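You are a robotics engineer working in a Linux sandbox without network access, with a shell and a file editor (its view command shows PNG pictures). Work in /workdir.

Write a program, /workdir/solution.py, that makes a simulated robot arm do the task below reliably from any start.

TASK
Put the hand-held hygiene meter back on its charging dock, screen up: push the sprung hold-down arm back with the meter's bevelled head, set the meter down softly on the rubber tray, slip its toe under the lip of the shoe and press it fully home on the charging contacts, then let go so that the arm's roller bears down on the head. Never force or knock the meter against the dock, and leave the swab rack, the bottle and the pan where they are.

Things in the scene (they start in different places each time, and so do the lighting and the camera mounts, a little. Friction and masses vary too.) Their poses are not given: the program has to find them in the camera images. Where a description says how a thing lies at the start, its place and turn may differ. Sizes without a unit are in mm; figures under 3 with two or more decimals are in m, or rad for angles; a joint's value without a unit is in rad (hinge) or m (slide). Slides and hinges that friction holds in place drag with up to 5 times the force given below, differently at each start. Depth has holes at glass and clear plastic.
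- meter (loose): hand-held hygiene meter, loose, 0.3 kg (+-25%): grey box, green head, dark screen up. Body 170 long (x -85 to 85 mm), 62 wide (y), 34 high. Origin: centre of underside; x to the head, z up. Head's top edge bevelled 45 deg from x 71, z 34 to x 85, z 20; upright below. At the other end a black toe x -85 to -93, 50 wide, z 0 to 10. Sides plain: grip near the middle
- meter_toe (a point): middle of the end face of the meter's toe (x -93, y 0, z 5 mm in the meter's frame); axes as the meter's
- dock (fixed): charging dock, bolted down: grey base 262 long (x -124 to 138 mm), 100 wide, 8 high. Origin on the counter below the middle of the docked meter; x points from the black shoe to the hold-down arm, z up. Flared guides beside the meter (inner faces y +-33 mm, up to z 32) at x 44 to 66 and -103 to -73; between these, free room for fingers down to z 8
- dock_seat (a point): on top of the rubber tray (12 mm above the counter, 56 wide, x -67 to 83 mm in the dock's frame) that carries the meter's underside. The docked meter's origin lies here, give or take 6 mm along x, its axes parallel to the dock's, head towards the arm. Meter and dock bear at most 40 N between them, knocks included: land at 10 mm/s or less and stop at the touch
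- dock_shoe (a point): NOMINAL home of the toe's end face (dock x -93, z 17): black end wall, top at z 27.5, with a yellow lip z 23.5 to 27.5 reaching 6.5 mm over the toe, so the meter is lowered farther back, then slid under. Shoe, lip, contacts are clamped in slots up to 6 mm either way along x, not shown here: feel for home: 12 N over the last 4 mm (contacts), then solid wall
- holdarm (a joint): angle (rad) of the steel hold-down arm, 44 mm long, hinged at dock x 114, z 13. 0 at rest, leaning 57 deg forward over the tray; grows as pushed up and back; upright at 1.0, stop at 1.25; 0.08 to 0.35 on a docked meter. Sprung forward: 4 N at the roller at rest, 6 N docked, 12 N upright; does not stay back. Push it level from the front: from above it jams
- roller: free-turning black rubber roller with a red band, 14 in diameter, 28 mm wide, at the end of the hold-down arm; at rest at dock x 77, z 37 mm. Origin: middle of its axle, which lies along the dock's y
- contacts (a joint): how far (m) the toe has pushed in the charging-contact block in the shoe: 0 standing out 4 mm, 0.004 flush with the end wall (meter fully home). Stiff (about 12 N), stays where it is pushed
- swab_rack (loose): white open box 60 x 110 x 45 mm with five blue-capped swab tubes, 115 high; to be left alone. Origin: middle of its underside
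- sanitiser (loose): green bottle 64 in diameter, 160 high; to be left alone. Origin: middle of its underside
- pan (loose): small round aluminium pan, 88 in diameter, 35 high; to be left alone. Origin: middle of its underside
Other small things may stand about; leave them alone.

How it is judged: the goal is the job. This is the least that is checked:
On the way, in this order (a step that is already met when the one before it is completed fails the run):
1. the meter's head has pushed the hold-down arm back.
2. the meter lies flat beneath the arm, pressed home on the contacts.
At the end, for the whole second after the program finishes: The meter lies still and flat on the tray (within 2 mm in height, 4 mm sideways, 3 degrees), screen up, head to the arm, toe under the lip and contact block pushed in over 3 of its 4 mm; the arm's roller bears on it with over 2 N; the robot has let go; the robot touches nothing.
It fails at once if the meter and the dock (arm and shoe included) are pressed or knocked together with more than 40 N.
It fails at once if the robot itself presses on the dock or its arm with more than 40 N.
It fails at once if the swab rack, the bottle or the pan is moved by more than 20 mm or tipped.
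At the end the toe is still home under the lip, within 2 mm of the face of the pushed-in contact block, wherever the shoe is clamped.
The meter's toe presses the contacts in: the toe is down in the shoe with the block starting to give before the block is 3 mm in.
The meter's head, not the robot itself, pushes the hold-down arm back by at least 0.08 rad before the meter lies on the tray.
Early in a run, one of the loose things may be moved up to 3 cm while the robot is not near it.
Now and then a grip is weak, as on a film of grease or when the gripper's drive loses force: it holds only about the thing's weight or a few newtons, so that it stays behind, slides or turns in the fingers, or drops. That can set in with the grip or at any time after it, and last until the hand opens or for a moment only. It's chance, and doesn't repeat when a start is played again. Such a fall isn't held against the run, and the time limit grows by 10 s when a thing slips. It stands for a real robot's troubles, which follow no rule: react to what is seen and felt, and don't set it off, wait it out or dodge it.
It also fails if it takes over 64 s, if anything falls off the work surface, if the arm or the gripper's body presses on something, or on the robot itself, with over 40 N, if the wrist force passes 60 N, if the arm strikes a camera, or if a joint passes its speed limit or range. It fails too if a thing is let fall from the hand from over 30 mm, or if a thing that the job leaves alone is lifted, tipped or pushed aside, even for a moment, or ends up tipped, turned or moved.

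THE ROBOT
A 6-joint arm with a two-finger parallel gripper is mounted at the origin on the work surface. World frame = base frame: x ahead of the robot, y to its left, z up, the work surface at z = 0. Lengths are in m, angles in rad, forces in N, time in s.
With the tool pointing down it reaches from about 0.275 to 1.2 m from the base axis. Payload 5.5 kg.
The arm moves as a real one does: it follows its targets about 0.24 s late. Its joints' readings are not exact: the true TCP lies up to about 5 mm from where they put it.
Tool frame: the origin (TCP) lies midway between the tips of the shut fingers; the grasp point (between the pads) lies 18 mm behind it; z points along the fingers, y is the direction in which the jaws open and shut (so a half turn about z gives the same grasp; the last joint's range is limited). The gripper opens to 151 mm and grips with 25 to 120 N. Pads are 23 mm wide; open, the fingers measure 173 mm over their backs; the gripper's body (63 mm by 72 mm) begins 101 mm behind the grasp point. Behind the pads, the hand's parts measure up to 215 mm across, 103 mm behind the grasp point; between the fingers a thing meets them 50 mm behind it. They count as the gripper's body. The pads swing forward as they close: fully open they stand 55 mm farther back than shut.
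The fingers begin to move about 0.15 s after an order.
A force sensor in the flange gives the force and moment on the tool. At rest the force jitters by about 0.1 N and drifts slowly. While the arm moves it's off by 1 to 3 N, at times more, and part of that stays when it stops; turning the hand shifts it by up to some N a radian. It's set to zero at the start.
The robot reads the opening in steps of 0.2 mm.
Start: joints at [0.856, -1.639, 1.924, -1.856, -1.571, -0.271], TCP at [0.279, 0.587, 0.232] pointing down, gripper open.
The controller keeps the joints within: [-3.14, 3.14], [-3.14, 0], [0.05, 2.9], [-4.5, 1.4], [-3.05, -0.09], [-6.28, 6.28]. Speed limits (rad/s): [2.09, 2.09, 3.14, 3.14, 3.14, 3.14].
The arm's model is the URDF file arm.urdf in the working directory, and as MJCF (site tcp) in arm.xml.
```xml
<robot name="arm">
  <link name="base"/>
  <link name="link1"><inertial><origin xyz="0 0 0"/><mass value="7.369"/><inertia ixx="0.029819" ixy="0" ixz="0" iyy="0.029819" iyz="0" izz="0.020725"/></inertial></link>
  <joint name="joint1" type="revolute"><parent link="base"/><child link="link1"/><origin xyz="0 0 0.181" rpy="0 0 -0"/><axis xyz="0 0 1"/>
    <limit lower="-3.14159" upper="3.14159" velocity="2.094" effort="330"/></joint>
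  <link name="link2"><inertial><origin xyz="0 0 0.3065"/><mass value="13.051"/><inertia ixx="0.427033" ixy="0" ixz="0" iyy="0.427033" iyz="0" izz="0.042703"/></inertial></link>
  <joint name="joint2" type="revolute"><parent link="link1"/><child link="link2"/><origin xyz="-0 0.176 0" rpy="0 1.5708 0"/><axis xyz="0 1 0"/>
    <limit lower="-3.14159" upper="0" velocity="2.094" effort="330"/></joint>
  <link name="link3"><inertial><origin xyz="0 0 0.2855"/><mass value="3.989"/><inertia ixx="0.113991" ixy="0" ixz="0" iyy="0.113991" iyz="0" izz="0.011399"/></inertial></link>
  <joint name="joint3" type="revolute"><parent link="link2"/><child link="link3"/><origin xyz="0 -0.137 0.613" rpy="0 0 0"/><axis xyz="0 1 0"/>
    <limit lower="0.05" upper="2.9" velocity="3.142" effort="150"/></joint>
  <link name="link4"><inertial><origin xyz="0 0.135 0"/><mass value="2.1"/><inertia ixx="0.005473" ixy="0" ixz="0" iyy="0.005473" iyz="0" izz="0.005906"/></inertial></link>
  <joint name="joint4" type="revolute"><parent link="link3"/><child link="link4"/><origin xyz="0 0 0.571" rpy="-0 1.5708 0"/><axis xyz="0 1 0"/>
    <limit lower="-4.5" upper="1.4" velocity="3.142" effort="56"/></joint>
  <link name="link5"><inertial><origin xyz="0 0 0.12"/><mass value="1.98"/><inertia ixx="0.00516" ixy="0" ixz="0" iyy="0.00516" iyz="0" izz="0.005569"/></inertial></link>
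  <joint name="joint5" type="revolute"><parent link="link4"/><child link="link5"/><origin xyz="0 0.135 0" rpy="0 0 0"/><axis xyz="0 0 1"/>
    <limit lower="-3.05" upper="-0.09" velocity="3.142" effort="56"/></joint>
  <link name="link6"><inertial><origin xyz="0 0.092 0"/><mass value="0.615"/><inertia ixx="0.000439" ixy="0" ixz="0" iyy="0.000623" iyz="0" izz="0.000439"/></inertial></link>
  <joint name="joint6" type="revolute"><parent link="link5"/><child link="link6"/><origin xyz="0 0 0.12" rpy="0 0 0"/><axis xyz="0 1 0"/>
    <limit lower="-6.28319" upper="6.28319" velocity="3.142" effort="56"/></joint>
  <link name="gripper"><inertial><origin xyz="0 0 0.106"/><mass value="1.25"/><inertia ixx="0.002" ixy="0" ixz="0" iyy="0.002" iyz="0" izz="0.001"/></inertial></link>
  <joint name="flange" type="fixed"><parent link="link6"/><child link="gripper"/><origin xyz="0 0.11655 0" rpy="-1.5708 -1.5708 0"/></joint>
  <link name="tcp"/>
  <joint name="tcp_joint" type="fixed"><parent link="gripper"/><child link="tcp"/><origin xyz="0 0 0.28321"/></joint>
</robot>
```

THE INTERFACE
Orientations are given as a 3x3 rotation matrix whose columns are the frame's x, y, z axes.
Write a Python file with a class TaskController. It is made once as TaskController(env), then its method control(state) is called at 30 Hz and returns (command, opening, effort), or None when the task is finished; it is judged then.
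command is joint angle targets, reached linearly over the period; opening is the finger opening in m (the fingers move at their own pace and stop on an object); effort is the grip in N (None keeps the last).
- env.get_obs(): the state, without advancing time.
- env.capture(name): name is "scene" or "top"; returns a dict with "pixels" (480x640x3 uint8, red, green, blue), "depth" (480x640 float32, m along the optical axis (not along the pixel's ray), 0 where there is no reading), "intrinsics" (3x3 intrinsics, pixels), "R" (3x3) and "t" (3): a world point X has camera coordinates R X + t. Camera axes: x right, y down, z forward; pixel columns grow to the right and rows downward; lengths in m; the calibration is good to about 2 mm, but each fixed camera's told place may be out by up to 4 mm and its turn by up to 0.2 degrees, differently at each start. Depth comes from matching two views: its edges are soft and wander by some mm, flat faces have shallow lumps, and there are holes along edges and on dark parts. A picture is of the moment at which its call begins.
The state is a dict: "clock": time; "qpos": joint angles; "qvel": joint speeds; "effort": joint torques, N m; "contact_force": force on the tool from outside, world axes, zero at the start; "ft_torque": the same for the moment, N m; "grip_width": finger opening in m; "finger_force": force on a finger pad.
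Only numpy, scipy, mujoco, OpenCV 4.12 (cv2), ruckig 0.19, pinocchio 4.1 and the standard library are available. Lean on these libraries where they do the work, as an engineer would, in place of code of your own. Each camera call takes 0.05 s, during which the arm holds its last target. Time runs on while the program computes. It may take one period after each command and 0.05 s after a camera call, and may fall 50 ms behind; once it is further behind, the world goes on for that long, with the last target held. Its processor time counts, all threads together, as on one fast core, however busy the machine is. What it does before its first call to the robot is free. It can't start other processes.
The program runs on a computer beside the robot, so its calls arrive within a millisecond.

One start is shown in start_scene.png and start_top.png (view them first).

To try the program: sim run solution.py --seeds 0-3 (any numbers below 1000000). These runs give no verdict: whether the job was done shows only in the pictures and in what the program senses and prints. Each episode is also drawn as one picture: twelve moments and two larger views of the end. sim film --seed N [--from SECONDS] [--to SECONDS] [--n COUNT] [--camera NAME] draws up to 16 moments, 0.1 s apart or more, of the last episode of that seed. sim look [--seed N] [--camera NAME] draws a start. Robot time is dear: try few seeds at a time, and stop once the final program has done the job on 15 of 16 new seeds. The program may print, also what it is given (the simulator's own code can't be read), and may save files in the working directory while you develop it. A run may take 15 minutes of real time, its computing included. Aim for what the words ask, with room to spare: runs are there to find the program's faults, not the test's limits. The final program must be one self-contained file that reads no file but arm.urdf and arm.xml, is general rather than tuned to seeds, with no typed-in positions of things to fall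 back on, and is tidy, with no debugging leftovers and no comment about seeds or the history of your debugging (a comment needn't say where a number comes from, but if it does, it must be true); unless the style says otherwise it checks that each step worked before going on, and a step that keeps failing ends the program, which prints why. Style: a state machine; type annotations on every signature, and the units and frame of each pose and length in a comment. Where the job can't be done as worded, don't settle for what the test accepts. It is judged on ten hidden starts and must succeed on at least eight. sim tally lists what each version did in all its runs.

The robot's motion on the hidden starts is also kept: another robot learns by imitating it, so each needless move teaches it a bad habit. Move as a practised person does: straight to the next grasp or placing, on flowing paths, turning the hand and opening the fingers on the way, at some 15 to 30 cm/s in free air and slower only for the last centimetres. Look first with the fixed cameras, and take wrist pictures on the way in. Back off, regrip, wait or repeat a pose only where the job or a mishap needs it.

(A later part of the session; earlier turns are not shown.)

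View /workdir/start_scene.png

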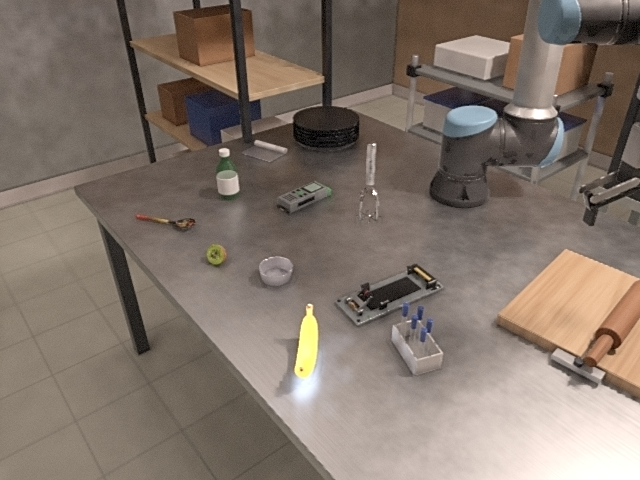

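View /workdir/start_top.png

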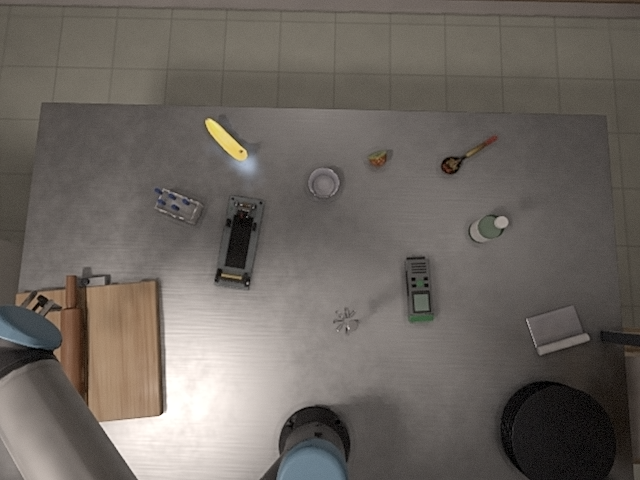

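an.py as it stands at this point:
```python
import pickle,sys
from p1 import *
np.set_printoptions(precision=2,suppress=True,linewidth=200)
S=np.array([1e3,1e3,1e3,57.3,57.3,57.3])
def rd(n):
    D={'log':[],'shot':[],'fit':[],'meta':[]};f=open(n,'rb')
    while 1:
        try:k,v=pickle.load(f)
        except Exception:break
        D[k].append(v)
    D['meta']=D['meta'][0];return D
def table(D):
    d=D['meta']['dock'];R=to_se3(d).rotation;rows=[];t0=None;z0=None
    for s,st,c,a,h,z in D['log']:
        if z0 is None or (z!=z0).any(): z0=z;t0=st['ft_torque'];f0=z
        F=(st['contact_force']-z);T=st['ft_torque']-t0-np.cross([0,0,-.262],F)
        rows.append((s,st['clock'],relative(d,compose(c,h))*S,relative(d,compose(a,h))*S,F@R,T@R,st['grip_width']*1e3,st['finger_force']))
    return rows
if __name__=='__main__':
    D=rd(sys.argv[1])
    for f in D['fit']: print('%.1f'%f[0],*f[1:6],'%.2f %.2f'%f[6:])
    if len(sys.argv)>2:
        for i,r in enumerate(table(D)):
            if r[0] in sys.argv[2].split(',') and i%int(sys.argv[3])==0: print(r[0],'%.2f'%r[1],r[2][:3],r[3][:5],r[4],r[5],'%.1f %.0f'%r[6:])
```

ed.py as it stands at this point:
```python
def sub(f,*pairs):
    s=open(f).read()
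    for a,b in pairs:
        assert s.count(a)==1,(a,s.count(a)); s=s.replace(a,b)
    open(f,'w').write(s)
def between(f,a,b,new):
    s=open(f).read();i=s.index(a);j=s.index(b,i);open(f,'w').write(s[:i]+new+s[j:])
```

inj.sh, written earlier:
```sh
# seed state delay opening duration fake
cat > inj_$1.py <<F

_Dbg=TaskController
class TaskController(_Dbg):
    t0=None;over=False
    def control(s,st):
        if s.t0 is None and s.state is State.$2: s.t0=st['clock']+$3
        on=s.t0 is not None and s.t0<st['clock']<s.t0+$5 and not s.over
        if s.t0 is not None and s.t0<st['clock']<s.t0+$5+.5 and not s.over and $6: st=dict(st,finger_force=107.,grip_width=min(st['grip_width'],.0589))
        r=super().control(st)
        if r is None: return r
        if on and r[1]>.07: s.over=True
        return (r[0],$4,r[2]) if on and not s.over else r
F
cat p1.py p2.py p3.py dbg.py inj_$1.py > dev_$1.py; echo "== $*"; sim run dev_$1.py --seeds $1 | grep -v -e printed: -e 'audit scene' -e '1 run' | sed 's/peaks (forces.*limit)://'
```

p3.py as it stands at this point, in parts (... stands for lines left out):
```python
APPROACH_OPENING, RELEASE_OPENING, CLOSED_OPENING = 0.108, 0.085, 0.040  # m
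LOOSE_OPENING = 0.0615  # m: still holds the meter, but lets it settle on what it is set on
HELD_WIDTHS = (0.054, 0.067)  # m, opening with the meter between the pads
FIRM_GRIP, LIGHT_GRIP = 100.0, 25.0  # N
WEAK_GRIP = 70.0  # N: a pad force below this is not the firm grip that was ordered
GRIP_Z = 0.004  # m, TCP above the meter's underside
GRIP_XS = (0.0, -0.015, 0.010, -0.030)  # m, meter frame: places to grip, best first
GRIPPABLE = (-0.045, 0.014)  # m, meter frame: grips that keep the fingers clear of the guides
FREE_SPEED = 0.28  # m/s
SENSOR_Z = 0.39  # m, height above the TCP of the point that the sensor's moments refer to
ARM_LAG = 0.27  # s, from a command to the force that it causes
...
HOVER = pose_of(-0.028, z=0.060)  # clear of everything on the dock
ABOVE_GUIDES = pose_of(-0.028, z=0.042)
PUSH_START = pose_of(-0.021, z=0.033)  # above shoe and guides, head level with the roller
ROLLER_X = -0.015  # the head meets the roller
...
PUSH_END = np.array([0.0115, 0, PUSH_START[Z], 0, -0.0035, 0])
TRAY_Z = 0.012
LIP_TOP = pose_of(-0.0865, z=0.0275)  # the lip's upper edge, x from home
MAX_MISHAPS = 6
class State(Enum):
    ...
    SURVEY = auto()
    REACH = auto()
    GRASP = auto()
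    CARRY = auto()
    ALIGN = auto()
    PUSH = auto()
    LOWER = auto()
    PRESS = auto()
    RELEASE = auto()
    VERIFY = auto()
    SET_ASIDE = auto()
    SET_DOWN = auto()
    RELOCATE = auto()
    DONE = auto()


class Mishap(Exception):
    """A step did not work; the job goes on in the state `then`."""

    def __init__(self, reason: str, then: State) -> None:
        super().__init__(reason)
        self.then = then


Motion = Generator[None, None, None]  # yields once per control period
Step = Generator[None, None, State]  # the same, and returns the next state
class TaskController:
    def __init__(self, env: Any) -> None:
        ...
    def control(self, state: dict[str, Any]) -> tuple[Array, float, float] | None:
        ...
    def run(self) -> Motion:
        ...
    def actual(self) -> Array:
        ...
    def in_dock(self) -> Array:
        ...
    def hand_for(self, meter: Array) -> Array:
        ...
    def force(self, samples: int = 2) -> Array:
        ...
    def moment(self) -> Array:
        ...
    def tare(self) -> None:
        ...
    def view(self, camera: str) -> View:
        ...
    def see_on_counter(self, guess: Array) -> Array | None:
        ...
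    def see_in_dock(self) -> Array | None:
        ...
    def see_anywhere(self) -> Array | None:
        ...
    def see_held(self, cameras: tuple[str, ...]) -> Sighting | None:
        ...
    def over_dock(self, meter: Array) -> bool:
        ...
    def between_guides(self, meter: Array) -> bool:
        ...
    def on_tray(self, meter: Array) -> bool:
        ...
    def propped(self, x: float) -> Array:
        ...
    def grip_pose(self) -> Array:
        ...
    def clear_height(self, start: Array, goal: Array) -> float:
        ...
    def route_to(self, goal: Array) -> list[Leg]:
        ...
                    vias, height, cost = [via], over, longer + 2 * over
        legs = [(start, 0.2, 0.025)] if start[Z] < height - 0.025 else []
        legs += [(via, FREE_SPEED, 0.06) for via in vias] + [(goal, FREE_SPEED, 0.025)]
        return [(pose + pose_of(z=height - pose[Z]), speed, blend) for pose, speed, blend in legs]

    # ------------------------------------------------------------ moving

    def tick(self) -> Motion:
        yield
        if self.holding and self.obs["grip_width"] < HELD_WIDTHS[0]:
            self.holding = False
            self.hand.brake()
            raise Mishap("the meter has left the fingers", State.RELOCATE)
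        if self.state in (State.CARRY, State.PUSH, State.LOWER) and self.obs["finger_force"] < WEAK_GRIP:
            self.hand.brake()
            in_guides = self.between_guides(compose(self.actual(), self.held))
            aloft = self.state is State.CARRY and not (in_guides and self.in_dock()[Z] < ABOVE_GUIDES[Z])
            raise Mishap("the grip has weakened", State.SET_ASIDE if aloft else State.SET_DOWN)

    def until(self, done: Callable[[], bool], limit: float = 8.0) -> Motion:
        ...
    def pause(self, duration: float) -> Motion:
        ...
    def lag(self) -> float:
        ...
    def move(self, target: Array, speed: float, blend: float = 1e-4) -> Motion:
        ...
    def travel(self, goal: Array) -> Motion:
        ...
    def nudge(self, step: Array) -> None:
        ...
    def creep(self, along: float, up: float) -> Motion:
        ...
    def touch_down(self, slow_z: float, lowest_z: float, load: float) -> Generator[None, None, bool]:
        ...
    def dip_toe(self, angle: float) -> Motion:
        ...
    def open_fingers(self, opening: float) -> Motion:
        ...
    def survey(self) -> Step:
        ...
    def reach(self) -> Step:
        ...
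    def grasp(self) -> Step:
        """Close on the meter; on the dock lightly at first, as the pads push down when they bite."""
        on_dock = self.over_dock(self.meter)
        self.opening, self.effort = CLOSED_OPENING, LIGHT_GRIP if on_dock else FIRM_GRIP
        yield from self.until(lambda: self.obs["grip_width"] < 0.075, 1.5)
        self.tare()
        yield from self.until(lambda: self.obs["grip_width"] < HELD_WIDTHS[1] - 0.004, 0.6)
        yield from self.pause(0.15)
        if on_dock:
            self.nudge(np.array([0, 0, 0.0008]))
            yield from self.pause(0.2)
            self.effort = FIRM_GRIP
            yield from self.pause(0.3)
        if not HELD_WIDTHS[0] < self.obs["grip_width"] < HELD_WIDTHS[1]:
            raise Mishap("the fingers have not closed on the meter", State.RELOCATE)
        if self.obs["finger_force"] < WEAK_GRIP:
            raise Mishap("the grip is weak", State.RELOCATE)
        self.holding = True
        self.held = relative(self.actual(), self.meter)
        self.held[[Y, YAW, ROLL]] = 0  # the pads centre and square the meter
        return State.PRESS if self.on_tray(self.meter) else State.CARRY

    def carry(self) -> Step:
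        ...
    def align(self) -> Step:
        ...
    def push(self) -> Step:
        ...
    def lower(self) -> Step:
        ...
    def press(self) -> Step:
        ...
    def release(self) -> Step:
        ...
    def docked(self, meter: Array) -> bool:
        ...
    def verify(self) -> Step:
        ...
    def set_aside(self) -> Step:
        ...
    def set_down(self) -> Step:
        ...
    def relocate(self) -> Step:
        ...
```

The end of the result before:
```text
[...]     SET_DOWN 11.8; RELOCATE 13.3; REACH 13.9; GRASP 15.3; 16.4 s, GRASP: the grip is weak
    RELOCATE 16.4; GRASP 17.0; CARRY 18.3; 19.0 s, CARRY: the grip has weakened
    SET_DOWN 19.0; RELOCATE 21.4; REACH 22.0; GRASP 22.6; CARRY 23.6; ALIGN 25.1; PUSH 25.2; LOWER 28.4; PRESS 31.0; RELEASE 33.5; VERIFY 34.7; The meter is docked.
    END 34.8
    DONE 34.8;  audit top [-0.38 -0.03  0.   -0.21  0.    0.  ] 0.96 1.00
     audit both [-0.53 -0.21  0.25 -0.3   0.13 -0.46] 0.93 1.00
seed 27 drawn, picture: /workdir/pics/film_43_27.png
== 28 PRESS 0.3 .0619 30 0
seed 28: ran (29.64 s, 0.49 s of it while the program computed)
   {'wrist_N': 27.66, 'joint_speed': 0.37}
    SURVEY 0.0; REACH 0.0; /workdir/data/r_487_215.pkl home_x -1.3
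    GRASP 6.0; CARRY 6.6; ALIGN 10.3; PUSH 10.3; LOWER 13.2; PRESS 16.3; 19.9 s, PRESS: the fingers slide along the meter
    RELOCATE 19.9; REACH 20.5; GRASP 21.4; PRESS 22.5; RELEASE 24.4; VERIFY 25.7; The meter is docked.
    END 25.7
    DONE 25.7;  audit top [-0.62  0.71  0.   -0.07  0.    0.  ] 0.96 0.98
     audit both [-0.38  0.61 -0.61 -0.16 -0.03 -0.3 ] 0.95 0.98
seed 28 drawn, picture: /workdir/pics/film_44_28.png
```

```bash
cd /workdir; timeout 60 python3 an.py data/r_487_215.pkl PRESS,RELOCATE,REACH,GRASP,RELEASE 4 | awk '$2>16 && $1 ~ /^[A-Z]/'
```

View /workdir/pics/film_43_27.png

```text
PRESS 16.34 [ 9.92 -4.9  12.76] [ 8.72 -5.26 11.95  0.01 -0.05] [-5.2  -0.4  -0.54] [0.07 1.54 0.1 ] 58.7 109
PRESS 16.48 [ 8.85 -4.9  12.78] [ 8.71 -5.22 11.85  0.01 -0.06] [-5.85 -1.14  2.18] [-0.09  1.62  0.07] 58.7 109
PRESS 16.61 [ 7.78 -4.9  12.76] [ 8.49 -5.19 12.    0.01 -0.09] [-2.14  0.26 -2.26] [0.1  1.12 0.03] 58.7 108
PRESS 16.74 [ 6.72 -4.9  12.72] [ 7.63 -5.16 12.03  0.01 -0.09] [-1.8   0.24 -2.77] [0.23 1.25 0.01] 58.7 108
PRESS 16.88 [ 5.75 -4.9  12.66] [ 6.6  -5.17 12.01  0.01 -0.08] [-3.57  0.48 -5.19] [0.22 1.09 0.06] 60.5 56
PRESS 17.01 [ 5.08 -4.9  12.61] [ 5.94 -5.13 12.17  0.   -0.12] [-1.23 -0.65 -1.71] [0.23 0.54 0.  ] 61.8 3
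PRESS 17.14 [ 4.42 -4.9  12.57] [ 5.24 -5.1  12.21  0.   -0.14] [ 1.47 -0.29 -3.16] [0.07 0.26 0.  ] 61.8 3
PRESS 17.27 [ 3.75 -4.9  12.52] [ 5.04 -5.08 12.43 -0.   -0.19] [ 4.24 -0.35 -2.55] [-0.2  -0.08  0.02] 61.8 3
PRESS 17.41 [ 3.08 -4.9  12.48] [ 4.72 -5.05 12.6  -0.01 -0.23] [ 5.83 -1.77 -1.15] [-0.16 -0.23  0.03] 61.8 3
PRESS 17.54 [ 2.42 -4.9  12.46] [ 4.3  -5.04 12.71 -0.01 -0.26] [ 6.32 -2.96  0.05] [-0.1  -0.41  0.06] 61.8 3
PRESS 17.68 [ 1.75 -4.9  12.45] [ 3.75 -5.01 12.77 -0.01 -0.27] [ 6.58 -2.61  0.49] [-0.16 -0.46  0.05] 61.8 3
PRESS 17.81 [ 1.08 -4.9  12.45] [ 3.16 -4.98 12.8  -0.01 -0.28] [ 7.02 -2.82  1.68] [-0.13 -0.37  0.05] 61.8 3
PRESS 17.94 [ 0.42 -4.9  12.46] [ 2.55 -4.97 12.83 -0.01 -0.28] [ 7.04 -2.81  1.81] [-0.1  -0.37  0.04] 61.8 3
PRESS 18.07 [-0.25 -4.9  12.47] [ 1.89 -4.96 12.83 -0.01 -0.28] [ 7.2  -2.1   1.83] [-0.3  -0.36  0.03] 61.8 3
PRESS 18.21 [-0.92 -4.9  12.49] [ 1.23 -4.95 12.85 -0.01 -0.28] [ 7.09 -2.11  1.93] [-0.33 -0.38  0.03] 61.8 3
PRESS 18.34 [-1.58 -4.9  12.51] [ 0.57 -4.95 12.87 -0.01 -0.28] [ 7.23 -2.    2.23] [-0.35 -0.35  0.03] 61.8 3
PRESS 18.48 [-2.25 -4.9  12.52] [-0.09 -4.95 12.89 -0.01 -0.28] [ 7.43 -2.63  2.05] [-0.17 -0.3   0.02] 61.8 3
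PRESS 18.61 [-2.92 -4.9  12.53] [-0.76 -4.94 12.91 -0.01 -0.28] [ 7.5  -2.03  2.06] [-0.32 -0.29  0.02] 61.8 3
PRESS 18.74 [-3.58 -4.9  12.54] [-1.42 -4.94 12.92 -0.01 -0.28] [ 7.28 -2.28  2.19] [-0.24 -0.35  0.02] 61.8 3
PRESS 18.88 [-4.25 -4.9  12.55] [-2.09 -4.93 12.94 -0.01 -0.28] [ 7.39 -1.71  1.62] [-0.38 -0.32  0.02] 61.8 3
PRESS 19.01 [-4.92 -4.9  12.56] [-2.75 -4.93 12.95 -0.01 -0.28] [ 6.74 -2.33  1.97] [-0.21 -0.5   0.03] 61.8 3
PRESS 19.14 [-5.58 -4.9  12.57] [-3.41 -4.93 12.96 -0.01 -0.29] [ 6.76 -2.11  1.6 ] [-0.25 -0.5   0.02] 61.8 3
PRESS 19.27 [-6.25 -4.9  12.59] [-4.08 -4.92 12.98 -0.01 -0.29] [ 6.64 -1.71  1.86] [-0.35 -0.55  0.04] 61.8 3
PRESS 19.41 [-6.92 -4.9  12.6 ] [-4.74 -4.92 12.99 -0.01 -0.29] [ 6.77 -2.29  1.99] [-0.17 -0.5   0.03] 61.8 3
PRESS 19.54 [-7.58 -4.9  12.61] [-5.41 -4.92 13.   -0.01 -0.29] [ 6.59 -2.27  1.98] [-0.16 -0.55  0.02] 61.8 3
PRESS 19.68 [-8.25 -4.9  12.62] [-6.07 -4.91 13.02 -0.01 -0.29] [ 6.97 -2.42  1.54] [-0.09 -0.45  0.03] 61.8 3
PRESS 19.81 [-8.92 -4.9  12.63] [-6.74 -4.91 13.03 -0.01 -0.29] [ 6.72 -2.18  1.97] [-0.15 -0.51  0.03] 61.8 3
RELOCATE 19.94 [-9.42 -4.9  12.64] [-7.41 -4.9  13.04 -0.01 -0.29] [ 6.77 -1.95  1.84] [-0.21 -0.51  0.02] 61.8 3
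RELOCATE 20.07 [-9.42 -4.9  12.64] [-8.01 -4.9  13.06 -0.01 -0.29] [ 7.17 -1.24  1.61] [-0.39 -0.41  0.02] 61.8 3
RELOCATE 20.21 [-9.42 -4.9  12.64] [-9.16 -4.9  12.66 -0.   -0.2 ] [ 1.33 -0.23  2.21] [ 0.05  0.4  -0.02] 78.8 0
RELOCATE 20.34 [-9.42 -4.9  12.64] [-9.33 -4.9  12.64 -0.   -0.2 ] [ 1.09 -0.29  2.26] [ 0.07  0.32 -0.01] 100.1 0
RELOCATE 20.48 [-9.42 -4.9  12.64] [-9.38 -4.9  12.64  0.   -0.2 ] [ 1.22 -0.23  1.75] [ 0.07  0.35 -0.  ] 108.0 0
REACH 20.66 [-8.37 -4.86 12.47] [-9.41 -4.9  12.64 -0.   -0.2 ] [-0.13  0.18  0.04] [-0.05 -0.03 -0.01] 108.0 0
REACH 20.79 [-5.09 -4.74 11.95] [-9.   -4.9  12.57 -0.   -0.2 ] [-0.51 -0.04 -0.1 ] [ 0.01 -0.1  -0.01] 108.0 0
REACH 20.93 [-1.8  -4.63 11.42] [-7.27 -4.81 12.3   0.   -0.18] [-0.37  0.06  0.68] [-0.   -0.07  0.01] 108.0 0
REACH 21.06 [ 1.49 -4.51 10.9 ] [-4.62 -4.72 11.88  0.   -0.16] [-0.3  -0.25  1.18] [ 0.08 -0.06  0.01] 108.0 0
REACH 21.19 [ 4.71 -4.4  10.38] [-1.57 -4.61 11.39  0.   -0.13] [-1.33 -0.33  0.32] [ 0.08 -0.37  0.  ] 108.0 0
REACH 21.32 [ 5.3  -4.38 10.28] [ 1.56 -4.5  10.9   0.   -0.1 ] [-0.93  0.17  0.26] [-0.04 -0.28  0.01] 108.0 0
GRASP 21.46 [ 5.3  -4.38 10.28] [ 3.73 -4.43 10.55 -0.   -0.09] [-1.19 -0.08  0.95] [ 0.04 -0.34  0.01] 108.0 0
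GRASP 21.59 [ 5.3  -4.38 10.28] [ 4.7  -4.4  10.39 -0.   -0.08] [-0.83  0.08  0.98] [ 0.01 -0.25  0.01] 101.7 0
GRASP 21.73 [ 5.3  -4.38 10.28] [ 5.08 -4.39 10.32 -0.   -0.07] [-0.94 -0.32  0.6 ] [ 0.11 -0.28  0.01] 80.4 0
GRASP 21.86 [ 5.3  -4.38 10.28] [ 5.31 -4.77 10.37 -0.01 -0.08] [-9.58 -7.79 16.96] [-1.8   1.12 -0.17] 61.4 24
GRASP 21.99 [ 5.3  -4.38 11.08] [ 5.3  -4.75 10.43 -0.01 -0.08] [-5.51 -7.35 12.23] [-1.13  0.55 -0.15] 61.4 24
GRASP 22.12 [ 5.3  -4.38 11.08] [ 5.28 -4.76 10.51 -0.01 -0.07] [-0.85 -4.57  2.08] [-0.84 -0.02 -0.13] 61.2 26
GRASP 22.26 [ 5.3  -4.38 11.08] [ 5.54 -4.47 11.18 -0.01 -0.1 ] [-4.15 -3.49 11.1 ] [-0.97  0.49 -0.34] 58.9 105
GRASP 22.39 [ 5.3  -4.38 11.08] [ 5.52 -4.48 11.21 -0.01 -0.1 ] [-1.76 -2.62  6.12] [-0.7   0.15 -0.26] 58.9 105
PRESS 22.52 [ 4.45 -4.38 11.89] [ 4.99 -4.48 12.   -0.01  0.  ] [-0.44 -1.91  5.  ] [-0.69  0.2  -0.21] 58.9 106
PRESS 22.66 [ 3.78 -4.38 11.93] [ 4.88 -4.44 12.02 -0.   -0.  ] [ 0.76 -1.17  2.11] [-0.54 -0.14 -0.04] 58.9 106
PRESS 22.79 [ 3.12 -4.38 11.94] [ 4.5  -4.43 12.03 -0.   -0.  ] [ 1.55 -0.85  1.18] [-0.37  0.01  0.01] 58.9 106
PRESS 22.93 [ 2.45 -4.38 11.95] [ 3.91 -4.43 12.03 -0.    0.  ] [ 1.96 -0.81  1.36] [-0.34  0.17  0.01] 58.9 106
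PRESS 23.06 [ 1.78 -4.38 11.95] [ 3.27 -4.43 12.04 -0.    0.  ] [ 1.97 -0.98  1.27] [-0.28  0.2   0.01] 58.9 106
PRESS 23.19 [ 1.12 -4.38 11.96] [ 2.61 -4.43 12.04 -0.    0.  ] [ 1.64 -0.68  1.56] [-0.34  0.11  0.  ] 58.9 106
PRESS 23.32 [ 0.45 -4.38 11.9 ] [ 2.33 -4.44 12.11 -0.01 -0.03] [ 9.5   0.3  -7.62] [-0.05 -0.63 -0.01] 58.7 108
PRESS 23.46 [-0.22 -4.38 11.79] [ 1.75 -4.44 12.1  -0.01 -0.04] [ 9.62  0.16 -6.86] [-0.04 -0.7  -0.  ] 58.7 108
PRESS 23.59 [-0.88 -4.38 11.69] [ 1.18 -4.43 12.08 -0.01 -0.05] [10.2   0.21 -6.6 ] [-0.14 -0.68  0.01] 58.7 108
PRESS 23.73 [-1.55 -4.38 11.59] [ 0.63 -4.42 12.07 -0.01 -0.06] [10.46 -0.68 -5.7 ] [-0.05 -0.77  0.04] 58.7 108
PRESS 23.86 [-2.22 -4.38 11.5 ] [ 0.1  -4.4  12.06 -0.01 -0.07] [11.16 -0.86 -5.03] [-0.15 -0.77  0.04] 58.7 108
PRESS 23.99 [-2.88 -4.38 11.43] [-0.44 -4.39 12.05 -0.01 -0.09] [11.84 -1.15 -3.84] [-0.2  -0.74  0.06] 58.7 108
PRESS 24.12 [-3.55 -4.38 11.36] [-0.99 -4.38 12.04 -0.02 -0.1 ] [12.35 -1.33 -3.92] [-0.29 -0.76  0.06] 58.7 108
PRESS 24.26 [-4.22 -4.38 11.31] [-1.56 -4.37 12.03 -0.02 -0.11] [12.33 -2.24 -2.92] [-0.15 -0.9   0.08] 58.7 108
RELEASE 24.39 [-2.17 -4.38 11.26] [-1.79 -4.35 12.14 -0.02 -0.15] [17.57 -2.51 -5.62] [-0.14 -1.56  0.13] 58.7 108
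RELEASE 24.52 [-2.17 -4.38 11.26] [-1.67 -4.4  12.14 -0.02 -0.16] [15.3  -3.24 -4.58] [-0.11 -1.24  0.14] 58.7 108
RELEASE 24.66 [-2.17 -4.38 11.26] [-1.51 -4.4  11.98 -0.02 -0.1 ] [ 5.05 -4.78  7.86] [-0.66 -0.15  0.06] 58.7 109
RELEASE 24.79 [-2.17 -4.38 11.26] [-2.34 -4.39 11.31 -0.01  0.02] [ 0.51 -0.51  0.47] [ 0.12  0.19 -0.01] 75.7 0
RELEASE 24.93 [-2.17 -4.38 14.02] [-2.26 -4.38 11.27 -0.    0.02] [ 0.55 -0.34  0.29] [ 0.09  0.16 -0.01] 84.9 0
RELEASE 25.06 [-2.17 -4.38 30.2 ] [-2.32 -4.44 12.4  -0.    0.04] [-0.12 -0.38 -0.68] [ 0.1  -0.03 -0.01] 84.9 0
RELEASE 25.19 [-2.17 -4.38 56.18] [-2.39 -4.5  19.81 -0.    0.06] [ 0.39 -0.62 -2.08] [ 0.13  0.1  -0.02] 84.9 0
RELEASE 25.32 [-2.17 -4.38 80.08] [-2.07 -4.34 36.48 -0.    0.06] [ 1.62  0.26 -0.73] [-0.09  0.44 -0.02] 84.9 0
RELEASE 25.46 [-2.17 -4.38 90.56] [-1.61 -4.11 57.94  0.    0.03] [ 0.49 -0.1  -0.63] [ 0.01  0.12 -0.01] 84.9 0
RELEASE 25.59 [-2.17 -4.38 91.26] [-1.46 -4.02 75.72  0.   -0.01] [ 2.15 -0.18 -0.12] [ 0.03  0.58 -0.03] 84.9 0
```

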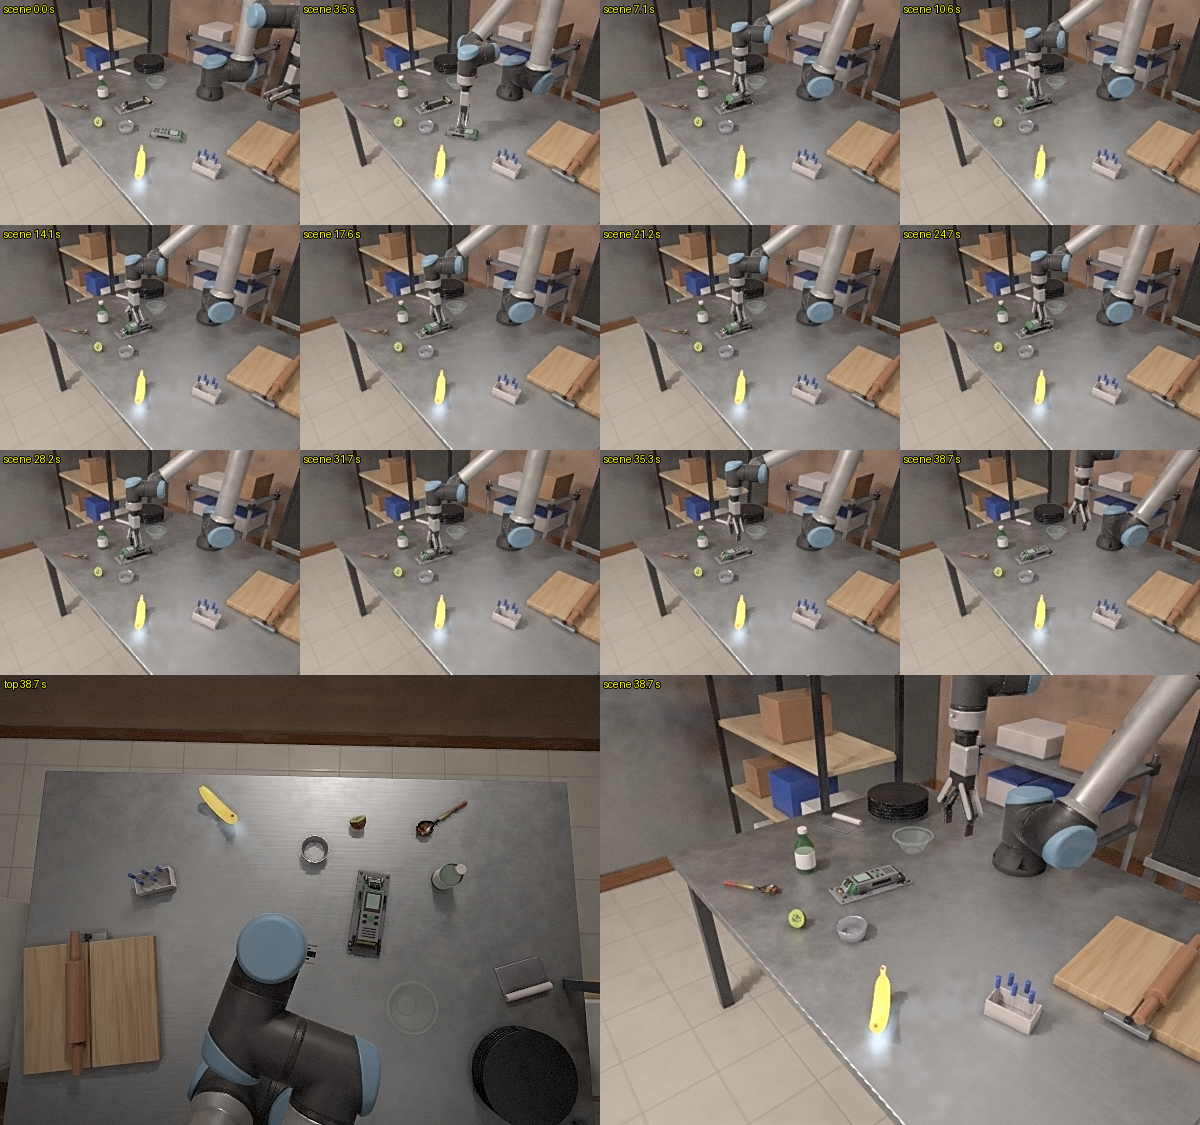

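```bash
cd /workdir; timeout 60 python3 - <<'E'
from ed import *
sub('p3.py',
('''        if self.state in (State.CARRY, State.PUSH, State.LOWER) and self.obs["finger_force"] < WEAK_GRIP:
            self.hand.brake()
            in_guides = self.between_guides(compose(self.actual(), self.held))
            aloft = self.state is State.CARRY and not (in_guides and self.in_dock()[Z] < ABOVE_GUIDES[Z])
            raise Mishap("the grip has weakened", State.SET_ASIDE if aloft else State.SET_DOWN)
''','''        if self.state in NEED_FIRM_GRIP and self.obs["finger_force"] < WEAK_GRIP:
            self.hand.brake()
            raise Mishap("the grip has weakened", self.way_to_regrip())

    def way_to_regrip(self) -> State:
        """The state that brings the held meter to rest from where it is now."""
        if self.state is State.PRESS:
            return State.RELOCATE
        in_guides = (self.between_guides(compose(self.actual(), self.held))
                     and self.in_dock()[Z] < ABOVE_GUIDES[Z])
        return State.SET_ASIDE if self.state is State.CARRY and not in_guides else State.SET_DOWN
'''),
('''    def tick(self) -> Motion:
        yield
''','''    def tick(self) -> Motion:
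        """Let one period pass, and watch the grip."""
        yield
'''),
('''

class Mishap(Exception):''','''

NEED_FIRM_GRIP = (State.CARRY, State.PUSH, State.LOWER, State.PRESS)


class Mishap(Exception):'''),
('''        self.opening, self.effort = CLOSED_OPENING, LIGHT_GRIP if on_dock else FIRM_GRIP
''','''        self.effort = LIGHT_GRIP if on_dock else FIRM_GRIP
        if on_dock:
            self.opening = HELD_WIDTHS[1]
            yield from self.until(lambda: self.obs["grip_width"] < 0.09, 1.0)
            while self.opening > HELD_WIDTHS[0] + 0.004:
                self.opening -= 0.02 * DT
                yield from self.tick()
        self.opening = CLOSED_OPENING
'''),
('''        yield from self.until(lambda: self.obs["grip_width"] < 0.075, 1.5)
        self.tare()
''','''        yield from self.until(lambda: self.obs["grip_width"] < 0.075, 1.5)
        self.tare()
'''))
E
timeout 900 sh inj.sh 29 PRESS 1.4 .0619 30 0 </dev/null; f=$(ls -t data/r_* | head -1); timeout 60 python3 an.py $f PRESS,RELOCATE,GRASP,RELEASE 3 | awk '$2>12 && $1 ~ /^[A-Z]/'
```

```text
== 29 PRESS 1.4 .0619 30 0
seed 29: ran (26.2 s, 0.82 s of it while the program computed)
   {'wrist_N': 27.67, 'joint_speed': 0.3}
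    SURVEY 0.0; REACH 0.0; /workdir/data/r_470_187.pkl home_x -1.8
    GRASP 5.7; CARRY 6.3; ALIGN 8.9; PUSH 9.0; LOWER 11.9; PRESS 15.0; 16.6 s, PRESS: the grip has weakened
    RELOCATE 16.6; REACH 17.2; GRASP 17.8; PRESS 19.2; RELEASE 20.8; VERIFY 22.1; The meter is docked.
    END 22.1
    DONE 22.1;  audit top [-0.34 -0.05  0.    0.05 -0.    0.  ] 0.93 0.96
     audit both [-0.42  0.13 -0.5   0.06 -0.13 -0.05] 0.93 0.96
seed 29 drawn, picture: /workdir/pics/film_45_29.png
PRESS 15.04 [ 9.47 -2.34 12.64] [ 8.06 -2.53 11.7   0.01 -0.03] [-10.96  -2.1    4.77] [0.25 1.32 0.11] 58.7 109
PRESS 15.14 [ 8.67 -2.34 12.71] [ 8.07 -2.51 11.67  0.01 -0.03] [-12.9   -3.07   9.37] [0.18 1.8  0.09] 58.7 110
PRESS 15.24 [ 7.87 -2.34 12.76] [ 7.96 -2.46 11.72  0.01 -0.06] [-5.62 -0.89 -1.43] [0.24 0.85 0.06] 58.7 108
PRESS 15.34 [ 7.07 -2.34 12.72] [ 7.57 -2.46 11.76  0.01 -0.07] [-4.31 -0.02 -4.  ] [0.3  0.6  0.05] 58.7 108
PRESS 15.44 [ 6.27 -2.34 12.67] [ 6.88 -2.47 11.78  0.01 -0.06] [-3.9   0.01 -4.7 ] [0.31 0.74 0.06] 58.7 108
PRESS 15.54 [ 5.57 -2.34 12.61] [ 6.14 -2.48 11.78  0.01 -0.06] [-4.26  0.45 -4.86] [0.2  0.63 0.06] 58.7 108
PRESS 15.64 [ 5.07 -2.34 12.55] [ 5.41 -2.47 11.77  0.01 -0.06] [-3.93 -0.45 -4.68] [0.43 0.67 0.07] 58.7 108
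PRESS 15.74 [ 4.57 -2.34 12.5 ] [ 4.77 -2.47 11.76  0.01 -0.07] [-2.85 -0.3  -4.13] [0.38 0.9  0.06] 58.7 108
PRESS 15.84 [ 4.07 -2.34 12.45] [ 4.23 -2.47 11.75  0.01 -0.07] [-3.7  -0.56 -3.76] [0.44 0.59 0.06] 58.7 108
PRESS 15.94 [ 3.57 -2.34 12.4 ] [ 3.74 -2.46 11.74  0.01 -0.08] [-3.14 -0.31 -3.38] [0.37 0.67 0.04] 58.7 108
PRESS 16.04 [ 3.07 -2.34 12.36] [ 3.29 -2.45 11.74  0.01 -0.08] [-3.31 -1.   -3.11] [0.52 0.55 0.02] 58.7 108
PRESS 16.14 [ 2.57 -2.34 12.32] [ 2.84 -2.45 11.73  0.   -0.09] [-2.95 -0.65 -3.11] [0.41 0.56 0.02] 58.7 108
PRESS 16.24 [ 2.07 -2.34 12.28] [ 2.39 -2.44 11.73  0.   -0.1 ] [-2.42 -0.42 -2.15] [0.34 0.64 0.01] 58.7 108
PRESS 16.34 [ 1.57 -2.34 12.24] [ 1.95 -2.44 11.72  0.   -0.1 ] [-1.11 -0.33 -3.35] [0.36 0.46 0.01] 58.7 108
PRESS 16.44 [ 1.07 -2.34 12.19] [ 1.81 -2.43 11.83  0.   -0.14] [ 2.49  0.24 -5.7 ] [ 0.21 -0.07  0.06] 58.7 108
PRESS 16.54 [ 0.57 -2.34 12.12] [ 1.7  -2.42 11.99 -0.   -0.18] [ 5.22  0.52 -5.32] [ 0.07 -0.35  0.08] 58.7 108
RELOCATE 16.64 [ 0.24 -2.34 12.08] [ 1.57 -2.42 12.14 -0.   -0.22] [ 7.83 -0.5  -6.79] [ 0.16 -0.74  0.13] 60.5 56
RELOCATE 16.74 [ 0.24 -2.34 12.08] [ 1.06 -2.46 12.12 -0.   -0.21] [ 4.23 -1.49 -0.55] [ 0.05 -0.31  0.06] 61.8 3
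RELOCATE 16.84 [ 0.24 -2.34 12.08] [ 0.67 -2.38 12.13 -0.   -0.21] [ 0.26 -0.29  2.63] [0.08 0.09 0.  ] 68.3 0
RELOCATE 16.94 [ 0.24 -2.34 12.08] [ 0.41 -2.35 12.09 -0.   -0.2 ] [ 0.52 -0.44  2.44] [ 0.11  0.14 -0.01] 84.2 0
RELOCATE 17.04 [ 0.24 -2.34 12.08] [ 0.32 -2.35 12.08 -0.   -0.2 ] [ 1.05 -0.13  2.7 ] [ 0.03  0.28 -0.01] 100.1 0
RELOCATE 17.14 [ 0.24 -2.34 12.08] [ 0.29 -2.34 12.09 -0.   -0.2 ] [ 0.81 -0.03  2.59] [ 0.01  0.2  -0.  ] 108.0 0
GRASP 17.79 [ 7.13 -2.04  9.98] [ 5.12 -2.13 10.61 -0.   -0.02] [-1.26 -0.49 -0.49] [ 0.14 -0.38 -0.01] 108.0 0
GRASP 17.89 [ 7.13 -2.04  9.98] [ 6.11 -2.09 10.3  -0.    0.01] [-1.17 -0.51 -0.07] [ 0.13 -0.35 -0.  ] 108.0 0
GRASP 17.99 [ 7.13 -2.04  9.98] [ 6.64 -2.06 10.14 -0.    0.03] [-1.16  0.14 -0.57] [-0.03 -0.36 -0.  ] 96.3 0
GRASP 18.09 [ 7.13 -2.04  9.98] [ 6.89 -2.05 10.05 -0.    0.04] [-1.37 -0.14 -0.66] [ 0.04 -0.4  -0.01] 80.4 0
GRASP 18.19 [ 7.13 -2.04  9.98] [ 7.01 -2.05 10.01 -0.    0.05] [-1.58 -0.53 -0.51] [ 0.14 -0.44 -0.01] 67.2 0
GRASP 18.29 [ 7.13 -2.04  9.98] [ 7.07 -2.04  9.99 -0.    0.05] [-1.7  -0.5  -0.65] [ 0.14 -0.48 -0.  ] 65.2 0
GRASP 18.39 [ 7.13 -2.04  9.98] [ 7.1  -2.04  9.98  0.    0.05] [-1.69 -0.65 -0.87] [ 0.19 -0.49 -0.  ] 63.2 0
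GRASP 18.49 [ 7.13 -2.04  9.98] [ 7.21 -2.48 10.08 -0.01  0.04] [-9.78 -7.74 13.6 ] [-1.09  0.78 -0.05] 61.6 16
GRASP 18.59 [ 7.13 -2.04  9.98] [ 7.21 -2.47 10.18 -0.01  0.04] [-1.97 -1.02  4.15] [ 0.52 -1.36  0.01] 61.4 24
GRASP 18.69 [ 7.13 -2.04 10.78] [ 7.21 -2.48 10.18 -0.01  0.04] [-1.95 -0.84  4.42] [ 0.49 -1.38  0.01] 61.4 24
GRASP 18.79 [ 7.13 -2.04 10.78] [ 7.19 -2.48 10.27 -0.01  0.04] [ 3.51  0.32 -6.66] [ 0.8  -2.07  0.02] 61.2 26
GRASP 18.89 [ 7.13 -2.04 10.78] [ 7.65 -2.28 10.96 -0.01 -0.  ] [-0.1   2.85  2.72] [ 0.96 -1.27 -0.22] 58.9 106
GRASP 18.99 [ 7.13 -2.04 10.78] [ 7.6  -2.27 10.97 -0.01  0.  ] [ 4.18  2.66 -2.65] [ 0.9  -2.1  -0.15] 58.9 106
GRASP 19.09 [ 7.13 -2.04 10.78] [ 7.57 -2.26 10.98 -0.01  0.01] [ 5.25  3.45 -4.49] [ 0.86 -2.14 -0.06] 58.9 106
PRESS 19.19 [ 1.18 -2.04 11.76] [ 1.93 -2.26 12.   -0.01  0.  ] [ 5.48  3.79 -4.99] [ 0.84 -2.14 -0.04] 58.9 106
PRESS 19.29 [ 0.68 -2.04 11.7 ] [ 1.85 -2.23 12.   -0.01  0.  ] [ 5.7   3.3  -4.94] [ 1.07 -2.14 -0.02] 58.9 106
PRESS 19.39 [ 0.18 -2.01 11.64] [ 1.62 -2.18 12.   -0.01  0.  ] [ 5.92  4.04 -4.97] [ 1.03 -2.11 -0.02] 58.9 106
PRESS 19.49 [-0.32 -1.97 11.57] [ 1.44 -2.17 12.02 -0.01 -0.02] [10.24  4.3  -9.23] [ 1.19 -2.55 -0.01] 58.9 107
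PRESS 19.59 [-0.82 -1.9  11.45] [ 1.31 -2.16 12.04 -0.01 -0.05] [ 14.18   4.61 -13.15] [ 1.27 -2.97  0.  ] 58.9 108
PRESS 19.69 [-1.32 -1.85 11.31] [ 0.99 -2.15 12.03 -0.01 -0.06] [ 14.46   4.13 -12.63] [ 1.22 -3.05  0.03] 58.9 108
PRESS 19.79 [-1.82 -1.83 11.18] [ 0.64 -2.13 12.01 -0.01 -0.07] [ 15.14   2.93 -11.72] [ 1.29 -3.04  0.05] 58.9 108
PRESS 19.89 [-2.32 -1.83 11.05] [ 0.31 -2.11 11.99 -0.02 -0.09] [ 15.84   2.85 -10.9 ] [ 1.08 -3.05  0.06] 58.9 108
PRESS 19.99 [-2.82 -1.83 10.94] [-0.02 -2.09 11.97 -0.02 -0.11] [16.29  2.18 -9.76] [ 1.09 -3.1   0.07] 58.9 108
PRESS 20.09 [-3.32 -1.83 10.83] [-0.35 -2.08 11.96 -0.02 -0.12] [16.48  2.16 -9.15] [ 0.96 -3.23  0.08] 58.9 108
PRESS 20.19 [-3.82 -1.83 10.74] [-0.69 -2.07 11.94 -0.02 -0.14] [16.84  1.9  -7.87] [ 0.92 -3.32  0.1 ] 58.9 108
PRESS 20.29 [-4.32 -1.83 10.65] [-1.04 -2.07 11.93 -0.02 -0.15] [17.91  1.57 -6.94] [ 0.9  -3.18  0.09] 58.9 108
PRESS 20.39 [-4.82 -1.83 10.58] [-1.41 -2.06 11.92 -0.02 -0.17] [18.35  1.78 -5.98] [ 0.77 -3.2   0.11] 58.9 108
PRESS 20.49 [-5.32 -1.83 10.51] [-1.78 -2.06 11.91 -0.02 -0.18] [18.81  1.85 -5.  ] [ 0.68 -3.22  0.1 ] 58.9 108
PRESS 20.59 [-5.82 -1.83 10.45] [-2.17 -2.05 11.9  -0.02 -0.19] [18.92  1.32 -4.89] [ 0.75 -3.3   0.12] 58.9 108
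PRESS 20.69 [-6.32 -1.83 10.39] [-2.58 -2.05 11.89 -0.02 -0.2 ] [19.09  0.98 -4.44] [ 0.78 -3.37  0.12] 58.9 108
RELEASE 20.79 [-4.1  -1.83 10.34] [-2.74 -2.04 11.95 -0.02 -0.24] [24.94  1.75 -9.72] [ 0.79 -3.96  0.18] 58.9 108
RELEASE 20.89 [-4.1  -1.83 10.34] [-2.72 -2.04 11.98 -0.02 -0.25] [23.69  1.4  -8.36] [ 0.83 -3.84  0.24] 58.9 108
RELEASE 20.99 [-4.1  -1.83 10.34] [-2.54 -2.09 11.85 -0.02 -0.21] [13.02 -0.81  5.83] [ 0.51 -2.57  0.13] 58.9 109
RELEASE 21.09 [-4.1  -1.83 10.34] [-2.53 -2.08 11.74 -0.02 -0.17] [ 19.47   2.2  -15.32] [ 1.24 -3.96  0.09] 60.5 55
RELEASE 21.19 [-4.1  -1.83 10.34] [-4.16 -1.84 10.52 -0.01  0.02] [ 4.19  6.56 -8.06] [ 1.46 -2.01  0.04] 75.7 0
RELEASE 21.29 [-4.1  -1.83 11.51] [-4.21 -1.84 10.36 -0.    0.04] [ 4.32  5.9  -8.26] [ 1.64 -2.03  0.04] 84.9 0
RELEASE 21.39 [-4.1  -1.83 19.25] [-4.21 -1.85 10.55 -0.    0.05] [ 4.45  5.99 -8.63] [ 1.61 -2.01  0.04] 84.9 0
RELEASE 21.49 [-4.1  -1.83 35.42] [-4.3  -1.88 12.52 -0.    0.06] [ 4.84  5.64 -8.6 ] [ 1.71 -1.89  0.04] 84.9 0
RELEASE 21.59 [-4.1  -1.83 55.26] [-4.34 -1.9  18.91 -0.    0.08] [ 4.5   6.47 -9.41] [ 1.48 -1.98  0.03] 84.9 0
RELEASE 21.69 [-4.1  -1.83 74.1 ] [-4.1  -1.84 30.68 -0.    0.08] [ 3.95  7.22 -9.25] [ 1.3  -2.13  0.04] 84.9 0
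RELEASE 21.79 [-4.1  -1.83 86.36] [-3.71 -1.75 46.18 -0.    0.07] [ 3.93  6.38 -8.15] [ 1.51 -2.14  0.04] 84.9 0
RELEASE 21.89 [-4.1  -1.83 90.19] [-3.38 -1.66 62.14  0.    0.03] [ 4.2   6.35 -7.68] [ 1.51 -2.06  0.04] 84.9 0
RELEASE 21.99 [-4.1  -1.83 90.34] [-3.3  -1.64 74.79  0.    0.01] [ 4.23  5.85 -7.72] [ 1.65 -2.08  0.04] 84.9 0
```

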